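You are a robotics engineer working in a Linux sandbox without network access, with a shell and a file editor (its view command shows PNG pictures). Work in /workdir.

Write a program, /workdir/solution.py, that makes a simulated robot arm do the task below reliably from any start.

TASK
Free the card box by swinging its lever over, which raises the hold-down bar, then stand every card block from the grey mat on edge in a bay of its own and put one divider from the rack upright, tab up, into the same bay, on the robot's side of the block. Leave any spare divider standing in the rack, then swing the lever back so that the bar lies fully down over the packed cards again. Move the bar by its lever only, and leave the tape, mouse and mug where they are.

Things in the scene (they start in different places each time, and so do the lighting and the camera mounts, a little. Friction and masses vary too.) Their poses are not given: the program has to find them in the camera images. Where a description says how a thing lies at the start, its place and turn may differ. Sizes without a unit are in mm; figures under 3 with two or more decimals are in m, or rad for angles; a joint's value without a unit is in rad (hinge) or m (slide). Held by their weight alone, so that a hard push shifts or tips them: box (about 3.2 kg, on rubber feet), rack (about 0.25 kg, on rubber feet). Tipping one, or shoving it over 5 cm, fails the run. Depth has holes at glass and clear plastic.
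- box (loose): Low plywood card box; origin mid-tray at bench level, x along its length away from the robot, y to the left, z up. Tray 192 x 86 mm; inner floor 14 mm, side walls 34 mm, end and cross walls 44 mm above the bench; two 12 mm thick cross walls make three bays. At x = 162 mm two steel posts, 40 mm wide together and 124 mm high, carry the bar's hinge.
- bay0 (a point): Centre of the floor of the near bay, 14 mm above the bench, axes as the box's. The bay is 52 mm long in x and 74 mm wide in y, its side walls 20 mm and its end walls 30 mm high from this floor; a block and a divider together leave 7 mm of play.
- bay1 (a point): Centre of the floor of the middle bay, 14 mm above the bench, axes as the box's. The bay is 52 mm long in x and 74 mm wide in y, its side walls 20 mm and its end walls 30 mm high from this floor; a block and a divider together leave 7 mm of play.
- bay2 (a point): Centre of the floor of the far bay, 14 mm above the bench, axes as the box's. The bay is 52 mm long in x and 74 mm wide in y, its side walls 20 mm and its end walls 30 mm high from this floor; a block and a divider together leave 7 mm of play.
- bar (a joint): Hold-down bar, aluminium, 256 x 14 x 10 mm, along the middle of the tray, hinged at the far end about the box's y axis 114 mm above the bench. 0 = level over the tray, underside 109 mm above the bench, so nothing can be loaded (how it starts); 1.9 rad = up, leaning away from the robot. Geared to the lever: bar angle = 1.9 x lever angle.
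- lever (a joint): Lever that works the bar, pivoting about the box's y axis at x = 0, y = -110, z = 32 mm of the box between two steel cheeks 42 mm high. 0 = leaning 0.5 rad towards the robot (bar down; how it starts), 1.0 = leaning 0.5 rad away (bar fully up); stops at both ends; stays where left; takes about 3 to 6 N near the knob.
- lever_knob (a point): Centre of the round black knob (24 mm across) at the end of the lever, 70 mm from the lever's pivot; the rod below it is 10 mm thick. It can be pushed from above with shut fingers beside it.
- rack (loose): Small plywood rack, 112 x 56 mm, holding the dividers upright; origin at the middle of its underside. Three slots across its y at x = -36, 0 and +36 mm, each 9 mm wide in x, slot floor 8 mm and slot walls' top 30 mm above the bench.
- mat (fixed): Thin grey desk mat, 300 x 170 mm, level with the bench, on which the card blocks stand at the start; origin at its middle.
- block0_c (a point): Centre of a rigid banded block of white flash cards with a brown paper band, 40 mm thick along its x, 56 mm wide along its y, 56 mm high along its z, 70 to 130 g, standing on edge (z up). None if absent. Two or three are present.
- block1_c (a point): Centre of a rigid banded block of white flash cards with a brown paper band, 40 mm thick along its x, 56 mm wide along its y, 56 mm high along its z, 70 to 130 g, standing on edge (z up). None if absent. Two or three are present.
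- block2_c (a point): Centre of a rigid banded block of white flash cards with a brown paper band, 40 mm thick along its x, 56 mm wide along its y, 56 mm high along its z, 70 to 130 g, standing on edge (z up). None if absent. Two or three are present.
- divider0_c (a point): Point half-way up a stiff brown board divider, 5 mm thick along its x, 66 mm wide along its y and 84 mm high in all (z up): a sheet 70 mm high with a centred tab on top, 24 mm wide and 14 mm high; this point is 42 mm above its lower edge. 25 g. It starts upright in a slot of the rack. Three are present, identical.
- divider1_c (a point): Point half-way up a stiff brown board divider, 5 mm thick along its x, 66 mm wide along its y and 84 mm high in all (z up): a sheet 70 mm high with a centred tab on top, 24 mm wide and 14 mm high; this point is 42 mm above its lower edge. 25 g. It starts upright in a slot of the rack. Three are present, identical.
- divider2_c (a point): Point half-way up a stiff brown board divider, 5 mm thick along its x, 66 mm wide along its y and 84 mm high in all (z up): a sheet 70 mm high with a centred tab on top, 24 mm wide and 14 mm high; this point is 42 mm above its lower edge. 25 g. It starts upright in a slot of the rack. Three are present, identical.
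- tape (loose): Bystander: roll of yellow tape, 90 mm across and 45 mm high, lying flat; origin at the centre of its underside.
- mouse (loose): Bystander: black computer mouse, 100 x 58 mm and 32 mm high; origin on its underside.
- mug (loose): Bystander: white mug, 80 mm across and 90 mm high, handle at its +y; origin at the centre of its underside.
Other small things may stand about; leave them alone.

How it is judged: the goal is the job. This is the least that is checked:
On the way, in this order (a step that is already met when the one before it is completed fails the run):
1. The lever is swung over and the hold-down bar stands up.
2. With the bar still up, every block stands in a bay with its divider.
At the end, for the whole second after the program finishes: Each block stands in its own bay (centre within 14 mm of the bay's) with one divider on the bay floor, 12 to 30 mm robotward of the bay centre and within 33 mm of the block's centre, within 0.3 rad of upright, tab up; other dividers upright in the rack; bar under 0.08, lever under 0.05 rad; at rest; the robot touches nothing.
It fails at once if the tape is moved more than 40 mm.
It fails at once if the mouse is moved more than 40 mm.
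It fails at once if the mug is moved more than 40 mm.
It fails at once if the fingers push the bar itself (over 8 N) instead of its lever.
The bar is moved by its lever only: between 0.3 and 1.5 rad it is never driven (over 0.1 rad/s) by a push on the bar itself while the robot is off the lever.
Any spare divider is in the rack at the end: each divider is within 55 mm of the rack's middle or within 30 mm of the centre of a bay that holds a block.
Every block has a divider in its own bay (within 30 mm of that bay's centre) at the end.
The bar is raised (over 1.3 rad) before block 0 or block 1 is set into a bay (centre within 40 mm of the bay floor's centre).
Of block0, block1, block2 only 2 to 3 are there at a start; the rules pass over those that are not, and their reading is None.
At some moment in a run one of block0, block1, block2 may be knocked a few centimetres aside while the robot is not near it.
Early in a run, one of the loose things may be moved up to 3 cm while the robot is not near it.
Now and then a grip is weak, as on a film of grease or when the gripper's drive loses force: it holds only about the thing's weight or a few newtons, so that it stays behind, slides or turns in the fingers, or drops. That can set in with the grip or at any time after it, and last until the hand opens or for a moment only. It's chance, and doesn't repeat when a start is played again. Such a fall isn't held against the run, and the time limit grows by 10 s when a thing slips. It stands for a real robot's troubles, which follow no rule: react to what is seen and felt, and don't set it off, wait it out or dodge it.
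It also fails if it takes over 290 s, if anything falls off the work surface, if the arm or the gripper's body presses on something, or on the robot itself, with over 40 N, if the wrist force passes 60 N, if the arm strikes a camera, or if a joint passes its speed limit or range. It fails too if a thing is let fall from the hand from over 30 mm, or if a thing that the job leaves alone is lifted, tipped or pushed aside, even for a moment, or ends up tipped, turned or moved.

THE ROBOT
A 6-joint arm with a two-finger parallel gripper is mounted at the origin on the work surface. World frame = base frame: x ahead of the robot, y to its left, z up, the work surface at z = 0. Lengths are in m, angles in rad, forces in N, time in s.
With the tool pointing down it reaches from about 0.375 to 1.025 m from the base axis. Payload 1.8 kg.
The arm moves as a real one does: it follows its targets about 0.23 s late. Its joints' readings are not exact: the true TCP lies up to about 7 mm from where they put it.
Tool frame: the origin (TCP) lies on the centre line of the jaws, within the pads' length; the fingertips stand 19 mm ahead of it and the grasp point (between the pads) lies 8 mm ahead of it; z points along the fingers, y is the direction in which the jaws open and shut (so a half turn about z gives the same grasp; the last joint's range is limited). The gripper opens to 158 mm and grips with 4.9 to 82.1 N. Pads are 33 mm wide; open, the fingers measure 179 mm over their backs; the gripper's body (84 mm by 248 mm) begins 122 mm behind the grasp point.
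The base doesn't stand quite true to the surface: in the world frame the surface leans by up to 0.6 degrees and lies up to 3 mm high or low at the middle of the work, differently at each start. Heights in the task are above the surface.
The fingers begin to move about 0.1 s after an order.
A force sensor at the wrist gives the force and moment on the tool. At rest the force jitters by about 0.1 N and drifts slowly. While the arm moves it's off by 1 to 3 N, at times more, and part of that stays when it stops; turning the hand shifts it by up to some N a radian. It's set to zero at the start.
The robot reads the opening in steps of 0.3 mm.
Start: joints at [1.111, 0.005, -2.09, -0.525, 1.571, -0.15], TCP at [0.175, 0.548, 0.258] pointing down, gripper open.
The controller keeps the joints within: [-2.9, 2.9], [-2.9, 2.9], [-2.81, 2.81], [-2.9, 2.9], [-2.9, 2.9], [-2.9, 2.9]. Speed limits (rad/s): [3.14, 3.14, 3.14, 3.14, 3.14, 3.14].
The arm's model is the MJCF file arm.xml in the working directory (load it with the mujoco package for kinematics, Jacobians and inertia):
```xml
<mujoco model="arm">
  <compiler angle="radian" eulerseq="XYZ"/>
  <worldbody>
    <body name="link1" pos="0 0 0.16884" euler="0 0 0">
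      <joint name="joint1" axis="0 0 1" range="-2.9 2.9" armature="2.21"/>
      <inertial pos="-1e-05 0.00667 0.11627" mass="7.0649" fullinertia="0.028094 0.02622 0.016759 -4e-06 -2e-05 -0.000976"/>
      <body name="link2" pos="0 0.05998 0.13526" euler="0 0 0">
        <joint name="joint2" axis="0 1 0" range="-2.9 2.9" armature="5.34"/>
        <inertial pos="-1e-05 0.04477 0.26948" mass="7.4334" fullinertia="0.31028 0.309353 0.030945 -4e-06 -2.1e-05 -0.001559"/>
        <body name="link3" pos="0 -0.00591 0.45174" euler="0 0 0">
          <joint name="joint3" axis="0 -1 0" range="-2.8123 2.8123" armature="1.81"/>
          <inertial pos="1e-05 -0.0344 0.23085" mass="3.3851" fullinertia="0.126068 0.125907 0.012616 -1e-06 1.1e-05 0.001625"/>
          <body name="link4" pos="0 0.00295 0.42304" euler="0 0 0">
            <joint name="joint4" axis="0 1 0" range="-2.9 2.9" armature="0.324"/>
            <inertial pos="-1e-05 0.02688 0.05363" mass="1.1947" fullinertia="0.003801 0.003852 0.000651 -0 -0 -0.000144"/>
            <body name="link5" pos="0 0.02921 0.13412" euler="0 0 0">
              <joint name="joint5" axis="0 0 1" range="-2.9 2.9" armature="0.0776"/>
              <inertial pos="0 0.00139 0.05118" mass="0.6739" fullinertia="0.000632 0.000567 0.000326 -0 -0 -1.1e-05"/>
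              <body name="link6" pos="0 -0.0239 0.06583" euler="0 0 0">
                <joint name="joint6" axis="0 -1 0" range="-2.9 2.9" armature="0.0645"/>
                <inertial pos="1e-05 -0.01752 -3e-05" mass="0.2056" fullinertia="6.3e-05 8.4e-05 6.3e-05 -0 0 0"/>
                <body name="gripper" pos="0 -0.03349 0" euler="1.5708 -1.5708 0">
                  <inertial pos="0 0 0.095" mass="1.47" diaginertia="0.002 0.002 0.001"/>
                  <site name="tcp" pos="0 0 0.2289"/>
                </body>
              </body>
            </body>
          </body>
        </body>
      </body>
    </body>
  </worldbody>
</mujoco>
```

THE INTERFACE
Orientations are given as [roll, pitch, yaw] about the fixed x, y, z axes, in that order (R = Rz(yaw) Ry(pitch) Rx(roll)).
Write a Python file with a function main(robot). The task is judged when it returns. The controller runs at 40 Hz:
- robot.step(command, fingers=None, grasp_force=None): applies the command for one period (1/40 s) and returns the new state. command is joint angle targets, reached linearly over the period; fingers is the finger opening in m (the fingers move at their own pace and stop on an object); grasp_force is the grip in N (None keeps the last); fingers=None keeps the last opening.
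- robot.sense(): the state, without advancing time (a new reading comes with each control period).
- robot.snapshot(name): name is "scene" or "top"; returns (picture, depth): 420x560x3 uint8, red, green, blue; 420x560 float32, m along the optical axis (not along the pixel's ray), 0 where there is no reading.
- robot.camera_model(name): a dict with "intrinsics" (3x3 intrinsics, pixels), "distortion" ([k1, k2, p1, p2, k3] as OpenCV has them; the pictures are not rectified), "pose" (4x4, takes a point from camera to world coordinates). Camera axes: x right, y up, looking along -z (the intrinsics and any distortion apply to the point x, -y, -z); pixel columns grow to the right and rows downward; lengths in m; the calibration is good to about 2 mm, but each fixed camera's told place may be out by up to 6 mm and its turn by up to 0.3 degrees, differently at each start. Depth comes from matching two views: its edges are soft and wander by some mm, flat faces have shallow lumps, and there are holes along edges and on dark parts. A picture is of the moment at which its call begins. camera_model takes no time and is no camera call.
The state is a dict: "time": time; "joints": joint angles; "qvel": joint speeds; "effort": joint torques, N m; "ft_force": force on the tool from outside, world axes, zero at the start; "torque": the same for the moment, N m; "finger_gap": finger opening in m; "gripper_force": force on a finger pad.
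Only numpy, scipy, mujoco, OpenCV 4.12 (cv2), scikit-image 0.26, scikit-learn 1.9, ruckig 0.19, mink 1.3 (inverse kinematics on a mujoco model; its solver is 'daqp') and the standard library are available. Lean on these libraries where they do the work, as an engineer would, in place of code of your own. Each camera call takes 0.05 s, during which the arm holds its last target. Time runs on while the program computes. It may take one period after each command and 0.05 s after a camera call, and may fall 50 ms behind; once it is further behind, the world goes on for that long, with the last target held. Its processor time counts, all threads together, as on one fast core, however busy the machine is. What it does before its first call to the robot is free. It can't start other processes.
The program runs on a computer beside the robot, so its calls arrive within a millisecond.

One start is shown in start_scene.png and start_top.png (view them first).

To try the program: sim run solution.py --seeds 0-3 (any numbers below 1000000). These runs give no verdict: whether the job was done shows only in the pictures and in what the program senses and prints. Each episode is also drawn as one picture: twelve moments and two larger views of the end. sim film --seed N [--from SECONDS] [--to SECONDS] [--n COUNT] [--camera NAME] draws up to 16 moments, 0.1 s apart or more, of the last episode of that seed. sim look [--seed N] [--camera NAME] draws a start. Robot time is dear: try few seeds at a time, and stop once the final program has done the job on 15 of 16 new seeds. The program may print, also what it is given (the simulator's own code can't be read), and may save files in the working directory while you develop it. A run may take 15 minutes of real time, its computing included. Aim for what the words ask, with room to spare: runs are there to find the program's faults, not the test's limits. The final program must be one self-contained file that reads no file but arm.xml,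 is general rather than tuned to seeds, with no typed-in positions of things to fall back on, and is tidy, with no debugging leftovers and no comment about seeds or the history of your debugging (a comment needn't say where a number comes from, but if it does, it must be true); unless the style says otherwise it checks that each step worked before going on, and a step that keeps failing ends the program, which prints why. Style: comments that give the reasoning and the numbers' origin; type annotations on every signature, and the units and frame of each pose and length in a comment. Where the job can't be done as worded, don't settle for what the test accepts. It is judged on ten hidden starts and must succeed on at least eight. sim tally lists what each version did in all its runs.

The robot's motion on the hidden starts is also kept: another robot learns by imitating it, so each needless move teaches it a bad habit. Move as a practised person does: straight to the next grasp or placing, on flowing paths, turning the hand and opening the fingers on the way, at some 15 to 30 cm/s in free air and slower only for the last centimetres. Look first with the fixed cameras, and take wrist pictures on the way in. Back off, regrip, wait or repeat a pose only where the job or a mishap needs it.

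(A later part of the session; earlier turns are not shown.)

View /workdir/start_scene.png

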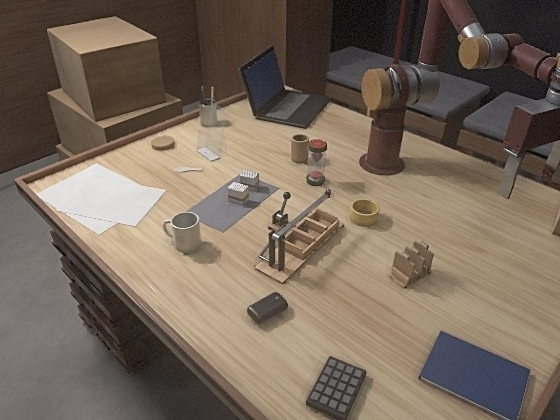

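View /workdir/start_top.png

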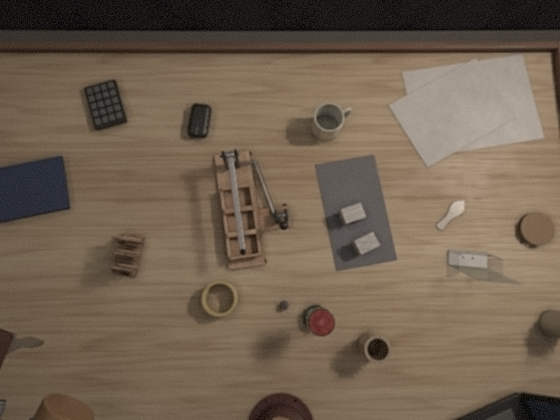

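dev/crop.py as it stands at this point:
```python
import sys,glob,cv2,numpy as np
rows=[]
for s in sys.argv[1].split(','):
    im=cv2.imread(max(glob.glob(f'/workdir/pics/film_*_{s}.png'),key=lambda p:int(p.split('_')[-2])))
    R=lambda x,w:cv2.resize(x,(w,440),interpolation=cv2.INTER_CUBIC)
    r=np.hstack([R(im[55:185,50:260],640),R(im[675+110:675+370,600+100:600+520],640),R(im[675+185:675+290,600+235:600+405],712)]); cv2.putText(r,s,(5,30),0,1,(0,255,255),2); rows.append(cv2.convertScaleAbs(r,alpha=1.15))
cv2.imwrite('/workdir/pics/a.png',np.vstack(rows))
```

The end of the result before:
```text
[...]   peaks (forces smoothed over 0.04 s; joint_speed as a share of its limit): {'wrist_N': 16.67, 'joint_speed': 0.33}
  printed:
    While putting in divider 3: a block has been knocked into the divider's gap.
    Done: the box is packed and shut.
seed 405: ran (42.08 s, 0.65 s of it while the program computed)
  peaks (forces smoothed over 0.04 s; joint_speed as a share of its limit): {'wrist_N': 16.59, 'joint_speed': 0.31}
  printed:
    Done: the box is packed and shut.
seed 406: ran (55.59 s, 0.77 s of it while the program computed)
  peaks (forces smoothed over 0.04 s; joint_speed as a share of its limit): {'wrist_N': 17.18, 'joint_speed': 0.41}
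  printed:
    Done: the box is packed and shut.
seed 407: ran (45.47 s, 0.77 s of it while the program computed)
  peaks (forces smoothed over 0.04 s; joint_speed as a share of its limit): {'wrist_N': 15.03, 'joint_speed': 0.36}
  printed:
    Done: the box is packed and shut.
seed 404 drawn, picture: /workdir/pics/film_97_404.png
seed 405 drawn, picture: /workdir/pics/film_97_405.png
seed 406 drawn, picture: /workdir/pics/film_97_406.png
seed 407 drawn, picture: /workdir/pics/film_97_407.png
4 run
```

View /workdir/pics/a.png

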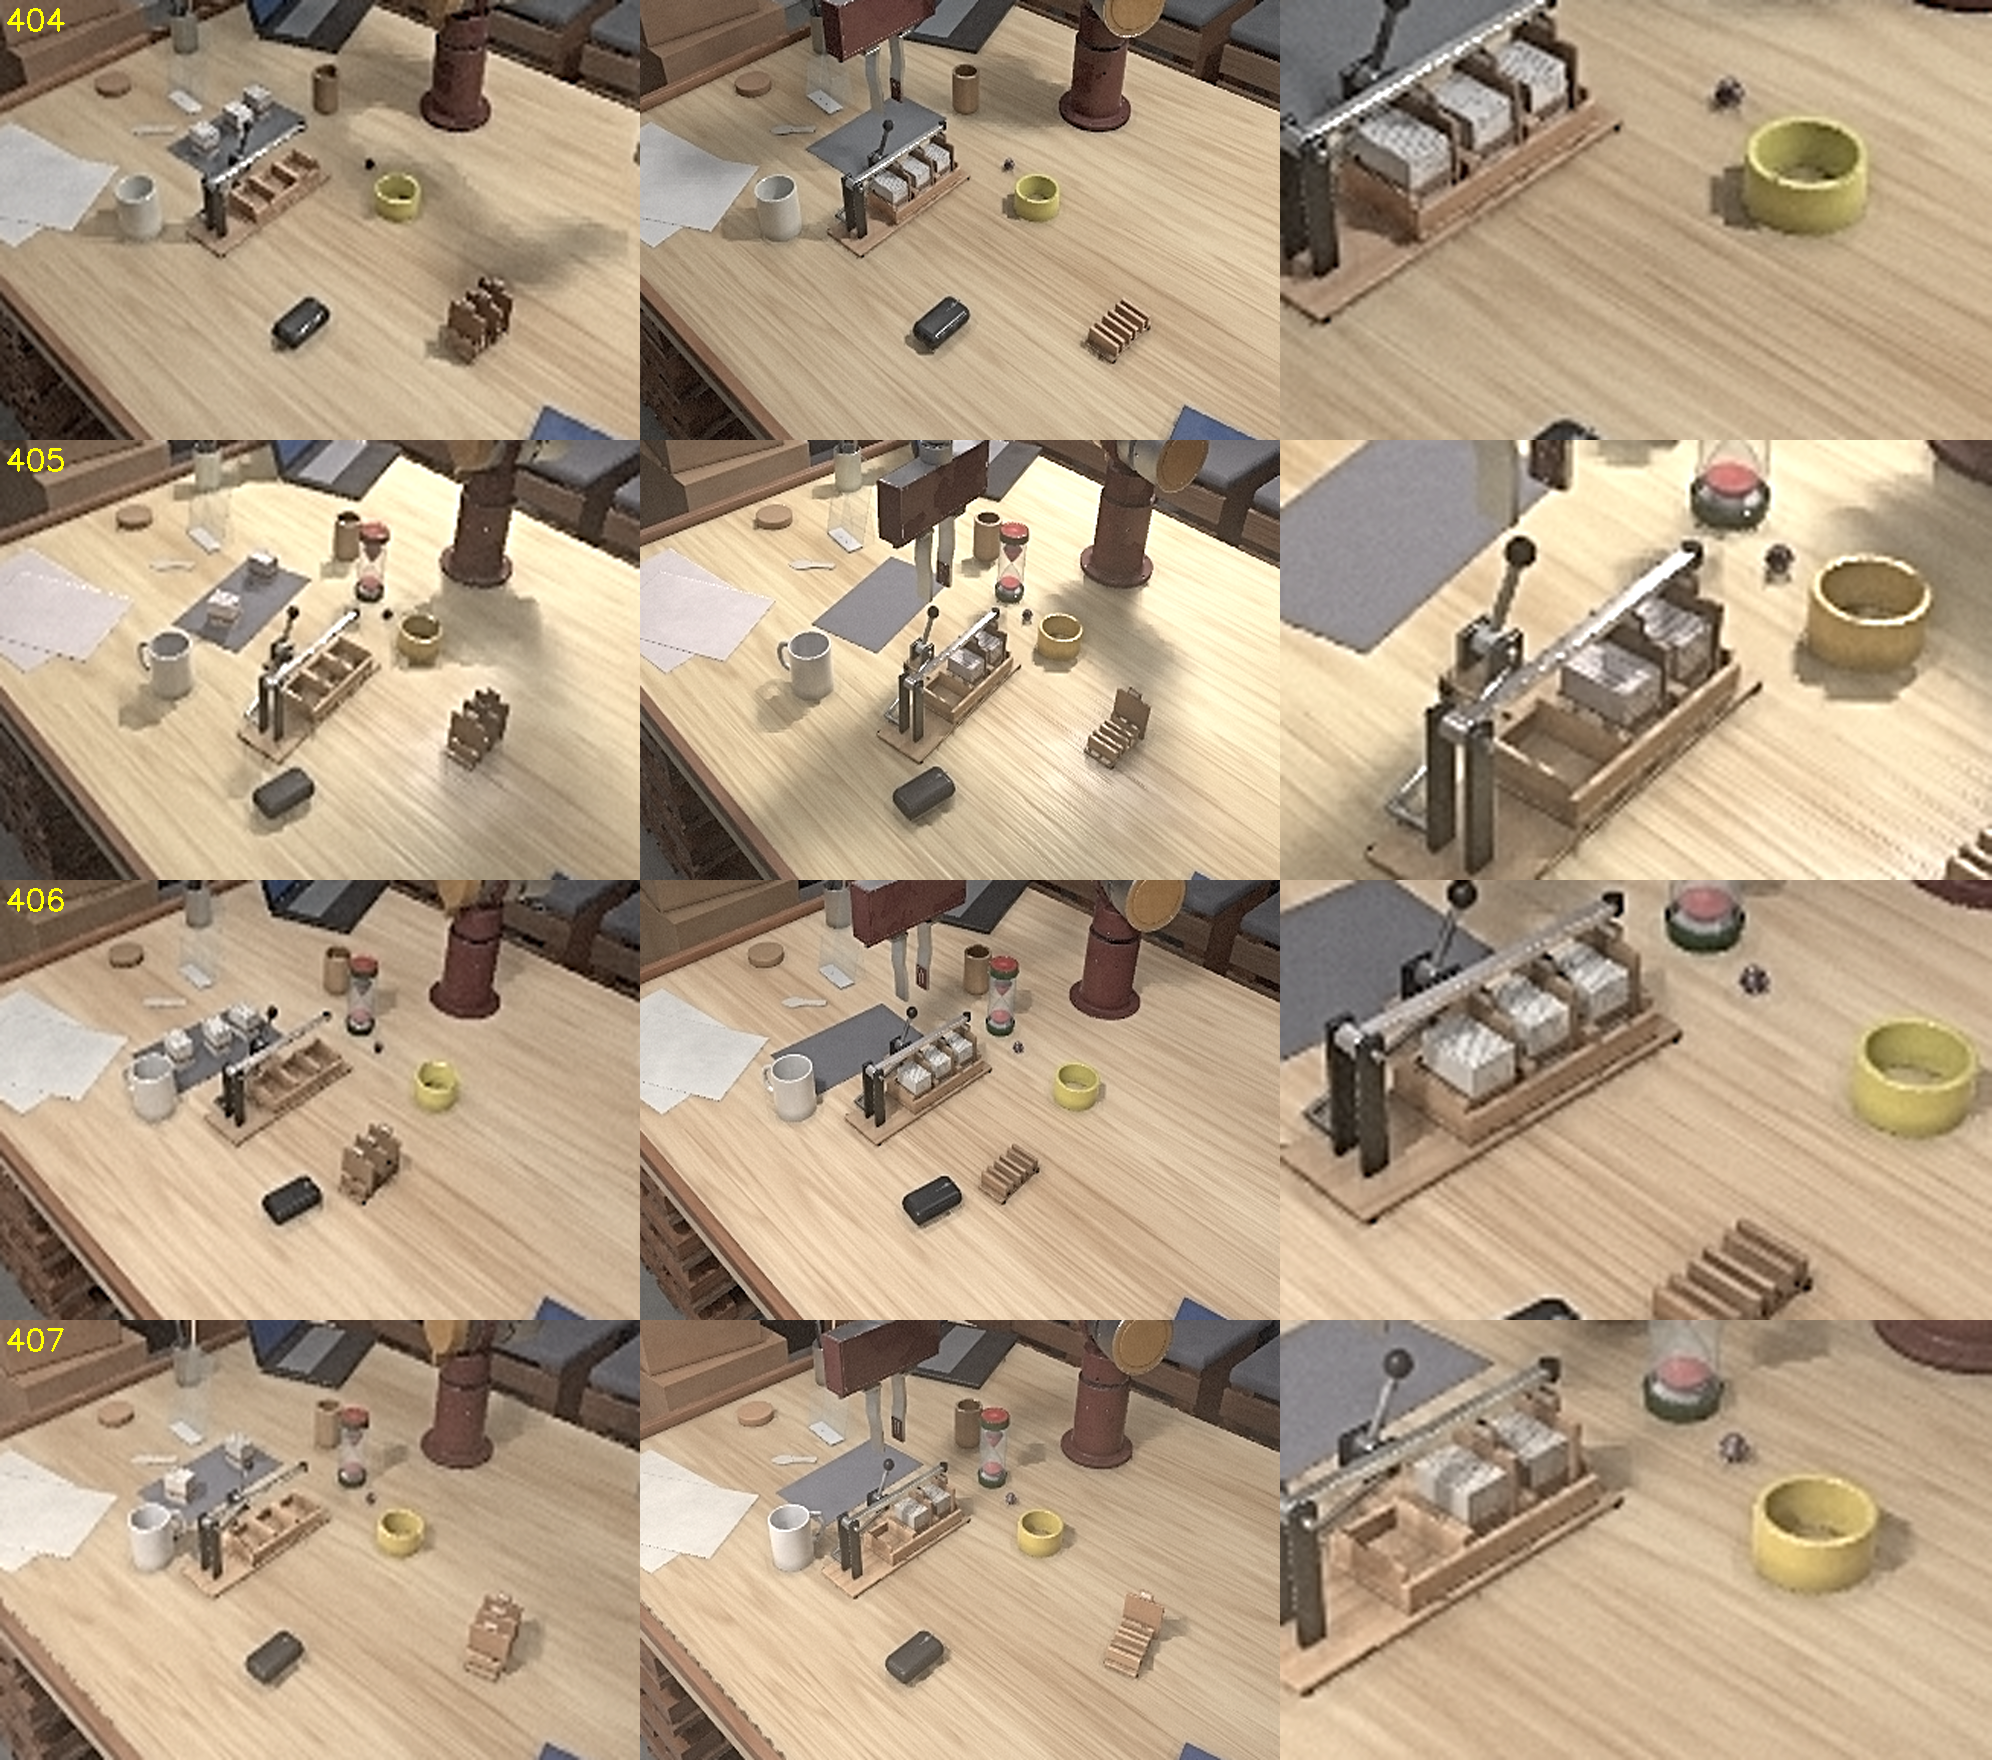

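```bash
cd /workdir; sim run solution.py --seeds 408-411; python dev/crop.py 408,409,410,411
```

View /workdir/pics/a.png

```text
seed 408: ran (44.3 s, 0.75 s of it while the program computed)
  peaks (forces smoothed over 0.04 s; joint_speed as a share of its limit): {'wrist_N': 13.85, 'joint_speed': 0.53}
  printed:
    Done: the box is packed and shut.
seed 409: ran (46.73 s, 0.75 s of it while the program computed)
  peaks (forces smoothed over 0.04 s; joint_speed as a share of its limit): {'wrist_N': 15.27, 'joint_speed': 0.57}
  printed:
    While opening the box: the fingers met something beside the knob.
    Done: the box is packed and shut.
seed 410: ran (57.12 s, 0.89 s of it while the program computed)
  peaks (forces smoothed over 0.04 s; joint_speed as a share of its limit): {'wrist_N': 12.92, 'joint_speed': 0.32}
  printed:
    Done: the box is packed and shut.
seed 411: ran (63.27 s, 0.94 s of it while the program computed)
  peaks (forces smoothed over 0.04 s; joint_speed as a share of its limit): {'wrist_N': 19.95, 'joint_speed': 0.63}
  printed:
    While putting a block into bay 1: the grip went weak, so the load was set back.
    While making room for the divider in bay 0: the grip went weak, so the load was set back.
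    While making room for the divider in bay 0: the grip went weak, so the load was set back.
    Done: the box is packed and shut.
seed 408 drawn, picture: /workdir/pics/film_101_408.png
seed 409 drawn, picture: /workdir/pics/film_101_409.png
seed 410 drawn, picture: /workdir/pics/film_101_410.png
seed 411 drawn, picture: /workdir/pics/film_101_411.png
4 run
```

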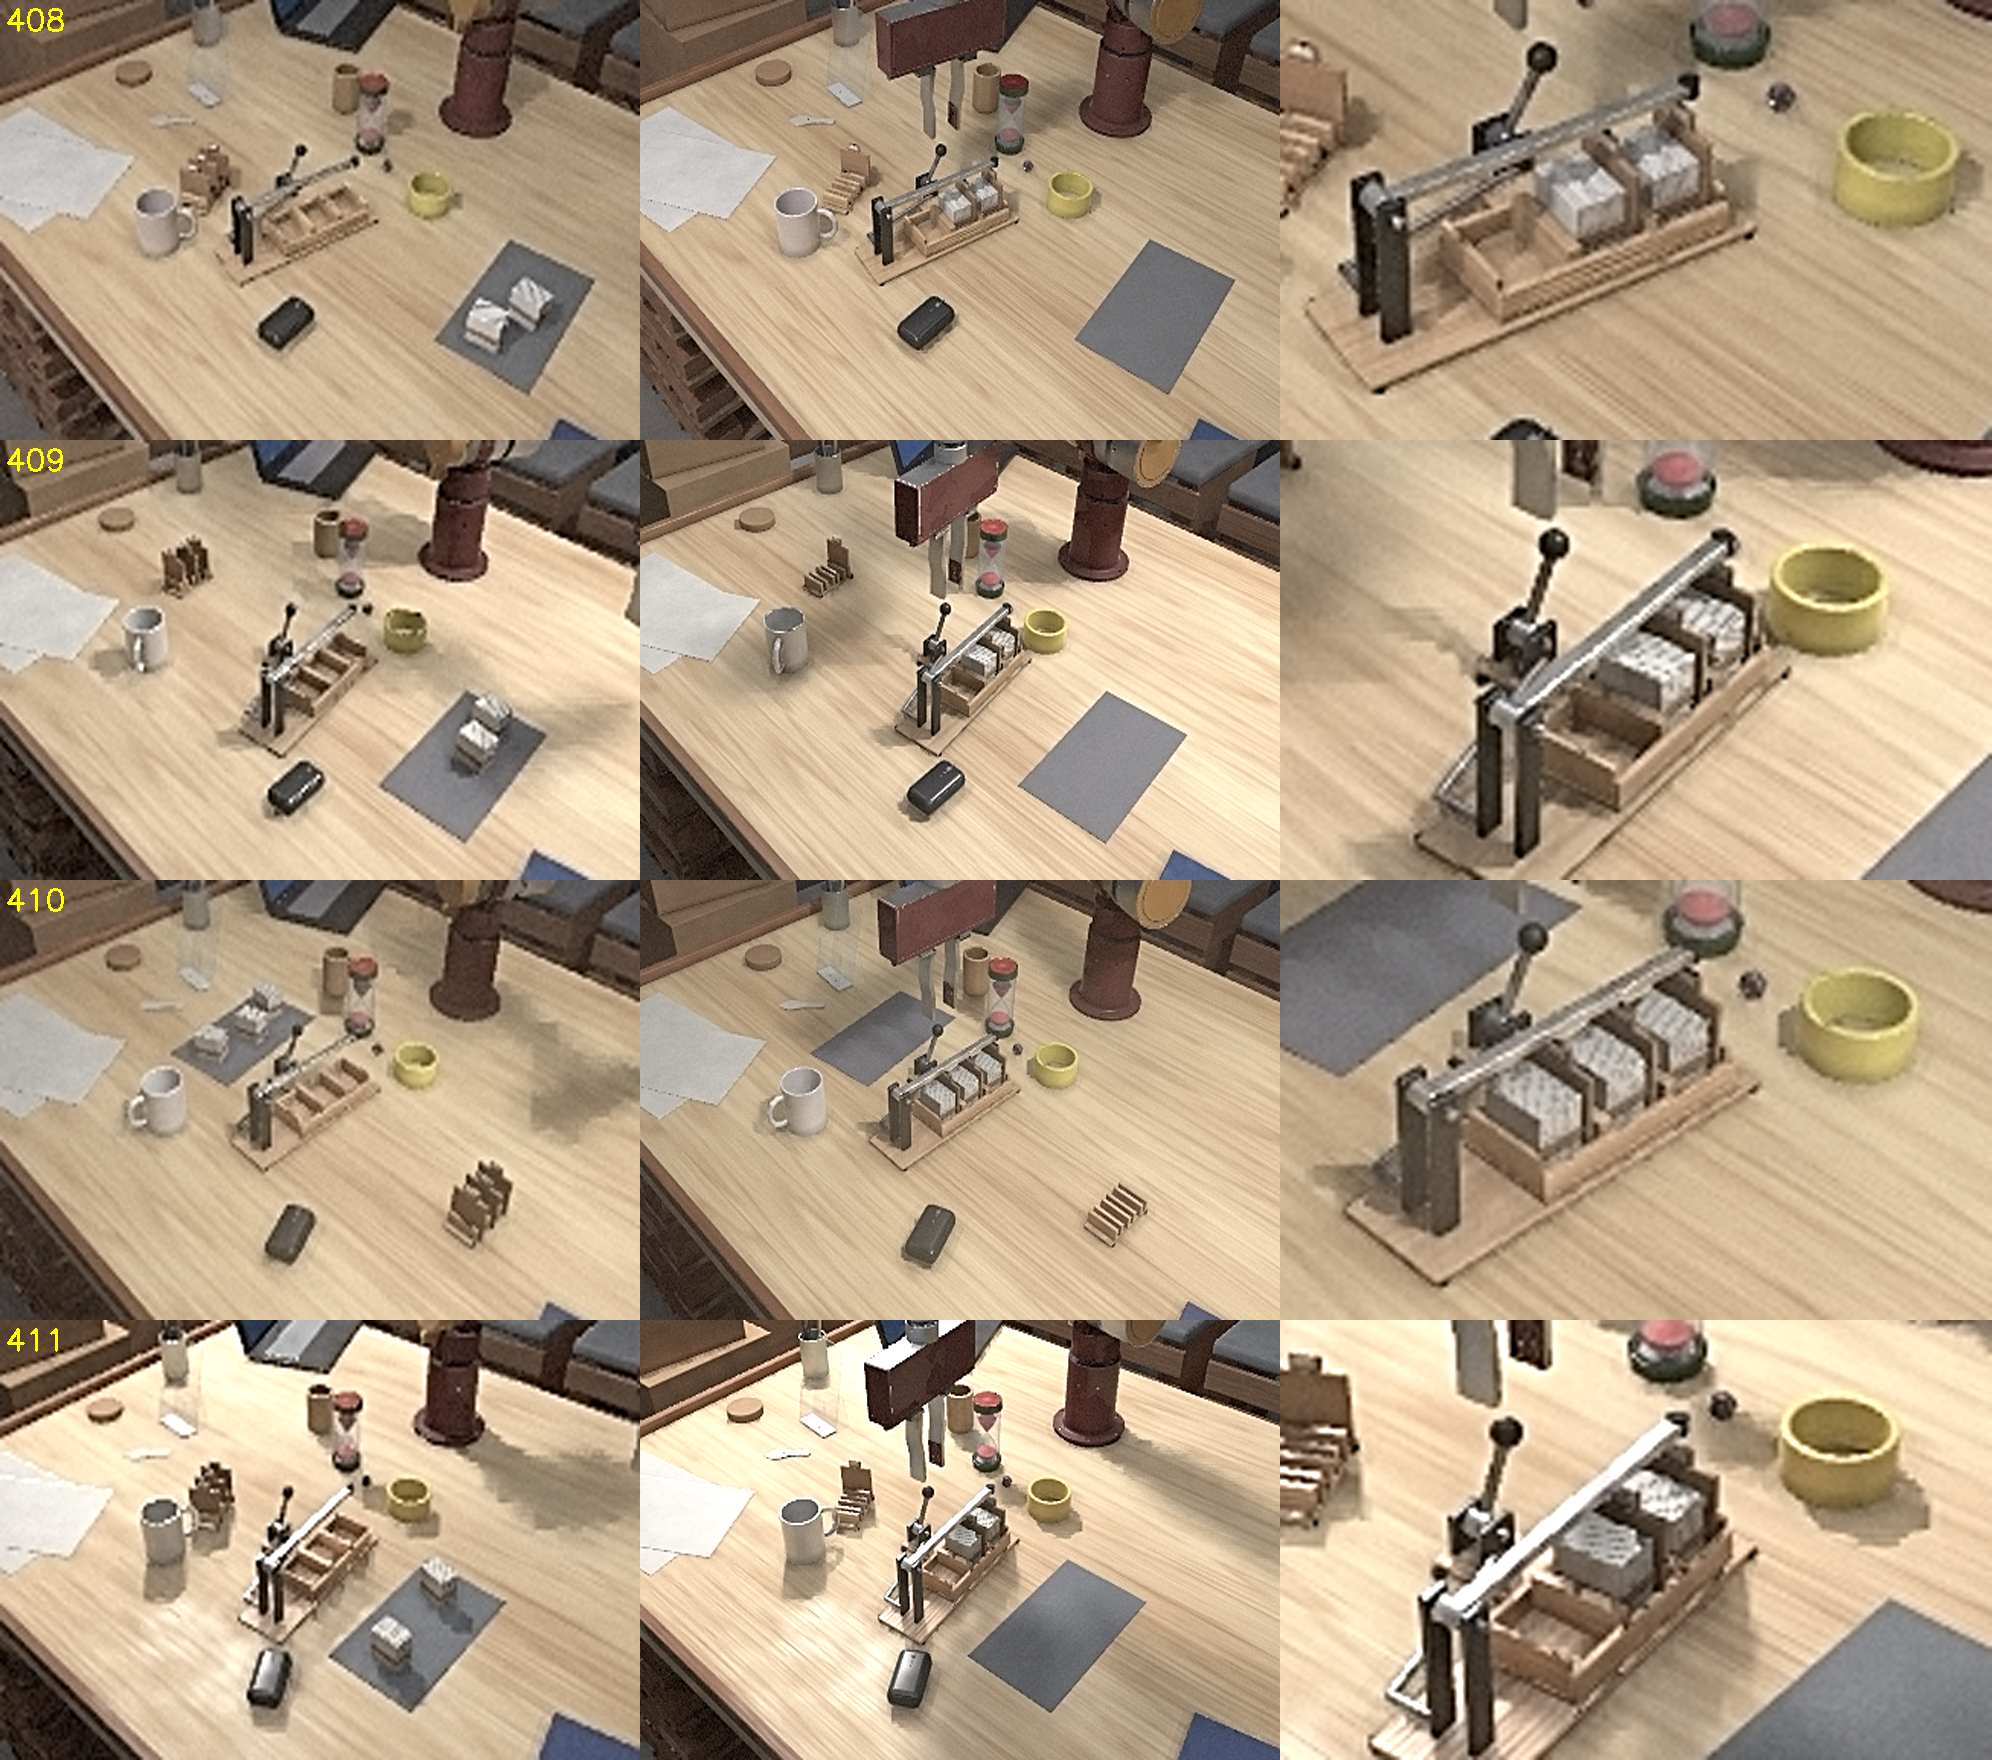

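```bash
cd /workdir; sim run solution.py --seeds 412-415; python dev/crop.py 412,413,414,415; sim film --seed 409 --from 2.5 --to 6.5 --n 16 --camera top
```

View /workdir/pics/a.png

```text
seed 412: ran (54.08 s, 0.88 s of it while the program computed)
  peaks (forces smoothed over 0.04 s; joint_speed as a share of its limit): {'wrist_N': 16.42, 'joint_speed': 0.57}
  printed:
    While putting in divider 1: the grip went weak, so the load was set back.
    Done: the box is packed and shut.
seed 413: ran (64.04 s, 1.14 s of it while the program computed)
  peaks (forces smoothed over 0.04 s; joint_speed as a share of its limit): {'wrist_N': 34.9, 'joint_speed': 0.57}
  printed:
    While putting a block into bay 2: the grip went weak, so the load was set back.
    Done: the box is packed and shut.
seed 414: ran (57.31 s, 0.68 s of it while the program computed)
  peaks (forces smoothed over 0.04 s; joint_speed as a share of its limit): {'wrist_N': 14.44, 'joint_speed': 0.33}
  printed:
    Done: the box is packed and shut.
seed 415: ran (41.69 s, 0.84 s of it while the program computed)
  peaks (forces smoothed over 0.04 s; joint_speed as a share of its limit): {'wrist_N': 17.18, 'joint_speed': 0.65}
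  printed:
    Done: the box is packed and shut.
seed 412 drawn, picture: /workdir/pics/film_105_412.png
seed 413 drawn, picture: /workdir/pics/film_105_413.png
seed 414 drawn, picture: /workdir/pics/film_105_414.png
seed 415 drawn, picture: /workdir/pics/film_105_415.png
4 run
picture: /workdir/pics/part_5_409.png
```

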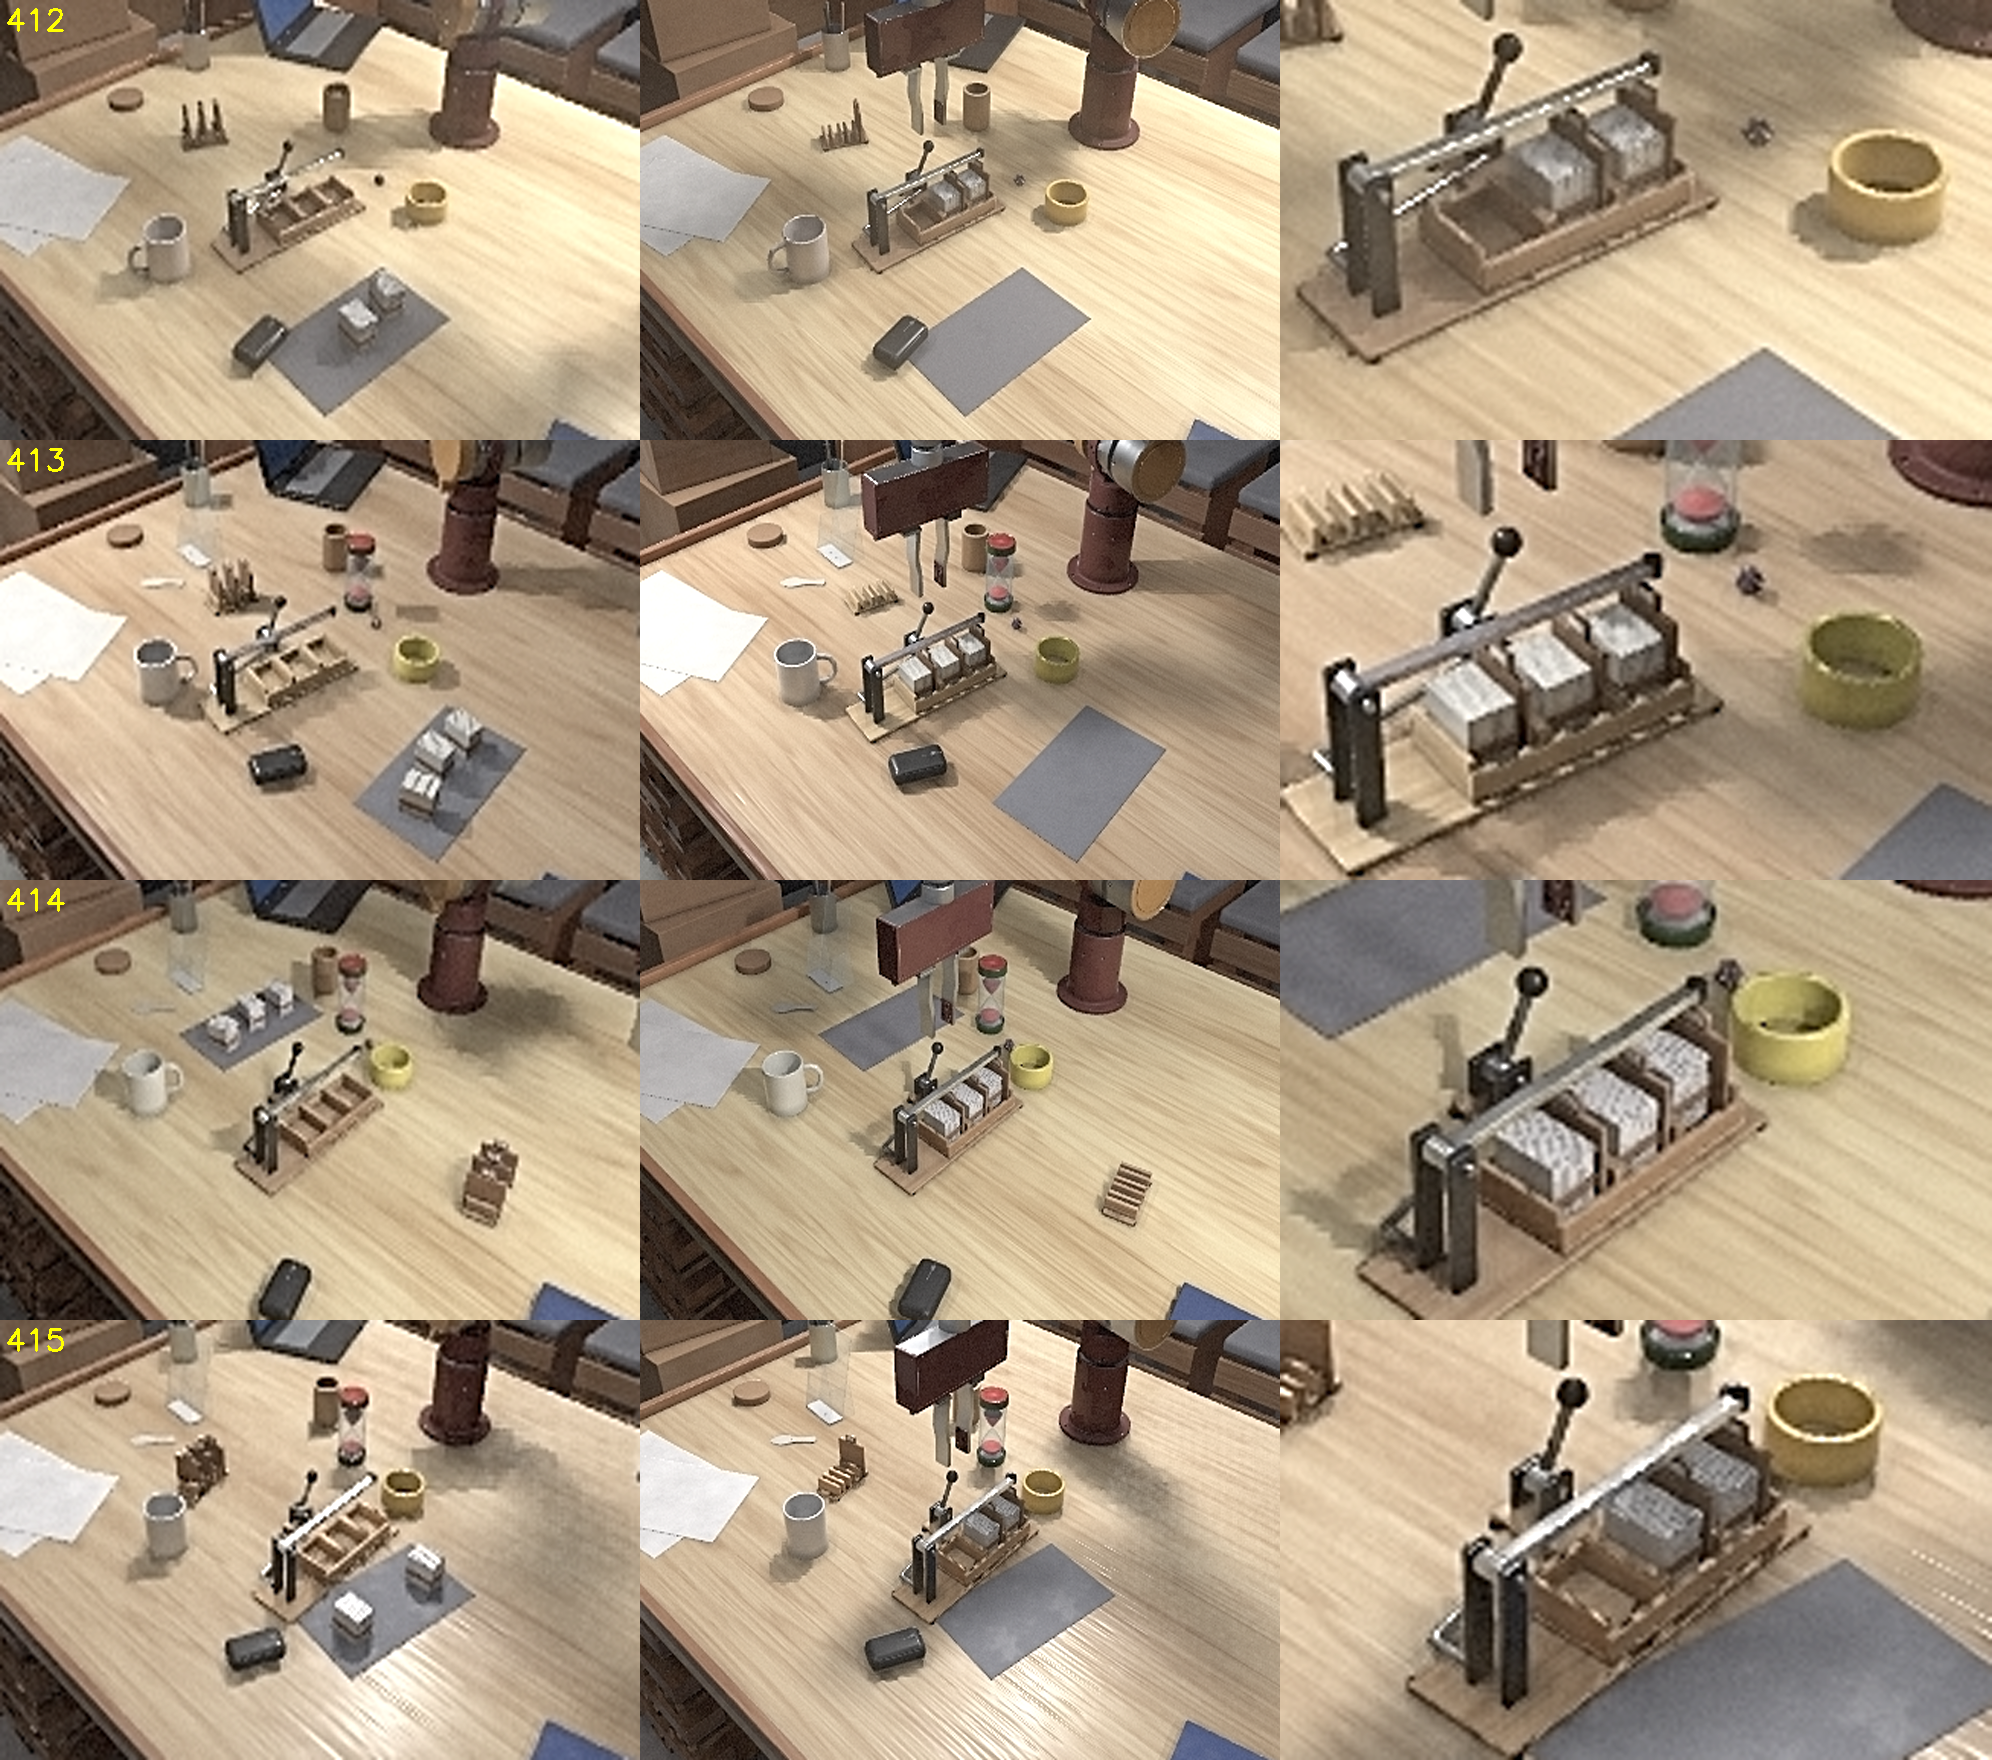

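```bash
cd /workdir; sim film --seed 413 --from 1 --to 8.5 --n 16 --camera scene; sim film --seed 409 --from 2 --to 6.5 --n 16 --camera scene; python - <<'E'
import cv2,numpy as np,glob
out=[]
for s in ('413','409'):
    im=cv2.imread(max(glob.glob(f'pics/part_*_{s}.png'),key=lambda p:int(p.split('_')[1])))
    T=[im[225*(k//4):225*(k//4+1),300*(k%4):300*(k%4+1)] for k in range(16)]
    Z=[]
    for t in T:
        z=cv2.resize(t[70:160,105:185],None,fx=3,fy=3,interpolation=cv2.INTER_CUBIC); z[:14,:90]=t[:14,:90]
        cv2.line(z,(60,0),(60,270),(0,255,0),1); cv2.line(z,(0,210),(240,210),(0,255,0),1); Z.append(z)
    out+=[np.hstack(Z[:8]),np.hstack(Z[8:])]
cv2.imwrite('pics/b.png',np.vstack(out))
E
sim tally | tail -30; md5sum solution.py; wc -l solution.py
```

View /workdir/pics/b.png

```text
picture: /workdir/pics/part_6_413.png
picture: /workdir/pics/part_7_409.png
versions 1-29: 64 runs
version 30, solution.py: 4 runs, on seeds 200-203; peak wrist force 21 N, highest fall 1 mm, largest shift of a thing to be left alone 0 mm
version 31, dev/try.py: 1 runs, on seeds 203; peak wrist force 15 N, highest fall 0 mm, largest shift of a thing to be left alone 0 mm
version 32, dev/try.py: 1 runs, on seeds 204; peak wrist force 15 N, highest fall 0 mm, largest shift of a thing to be left alone 0 mm
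version 33, solution.py: 12 runs, on seeds 300-311; peak wrist force 20 N, highest fall 1 mm, largest shift of a thing to be left alone 0 mm
version 34, dev/try.py: 1 runs, on seeds 306; peak wrist force 16 N, highest fall 0 mm, largest shift of a thing to be left alone 0 mm
version 35, dev/try.py: 1 runs, on seeds 306; peak wrist force 15 N, highest fall 0 mm, largest shift of a thing to be left alone 0 mm
version 36, dev/try.py: 1 runs, on seeds 205; peak wrist force 17 N, highest fall 1 mm, largest shift of a thing to be left alone 0 mm
version 37, dev/try.py: 1 runs, on seeds 205; peak wrist force 17 N, highest fall 1 mm, largest shift of a thing to be left alone 0 mm
version 38, dev/try.py: 1 runs, on seeds 205; peak wrist force 16 N, highest fall 1 mm, largest shift of a thing to be left alone 0 mm
version 39, dev/try.py: 1 runs, on seeds 27; peak wrist force 21 N, highest fall 39 mm, largest shift of a thing to be left alone 0 mm
version 40, dev/try.py: 1 runs, on seeds 27; peak wrist force 32 N, highest fall 71 mm, largest shift of a thing to be left alone 0 mm
version 41, solution.py as it stands: 16 runs, on seeds 400-415; peak wrist force 35 N, highest fall 1 mm, largest shift of a thing to be left alone 0 mm
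51ed5a57fb6dcbd23a8538468f8b0e51  solution.py
1899 solution.py
```

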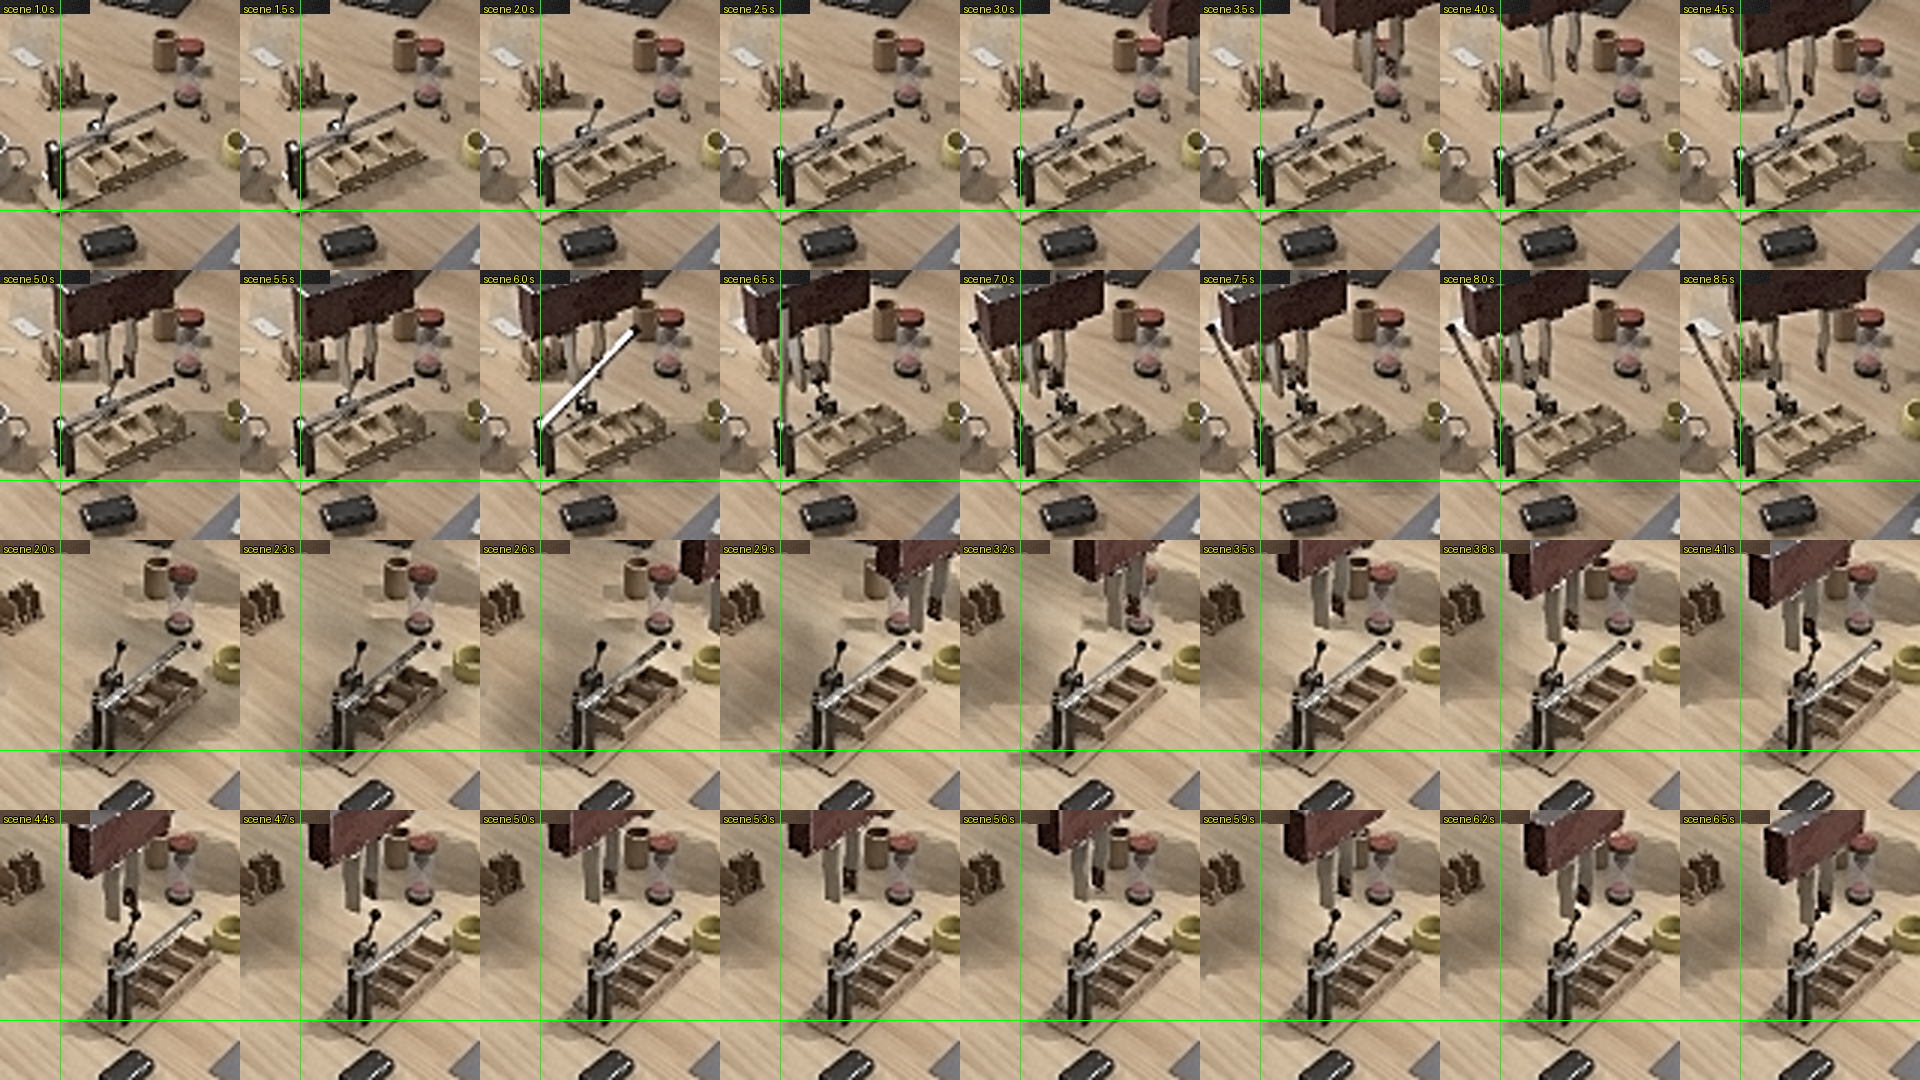

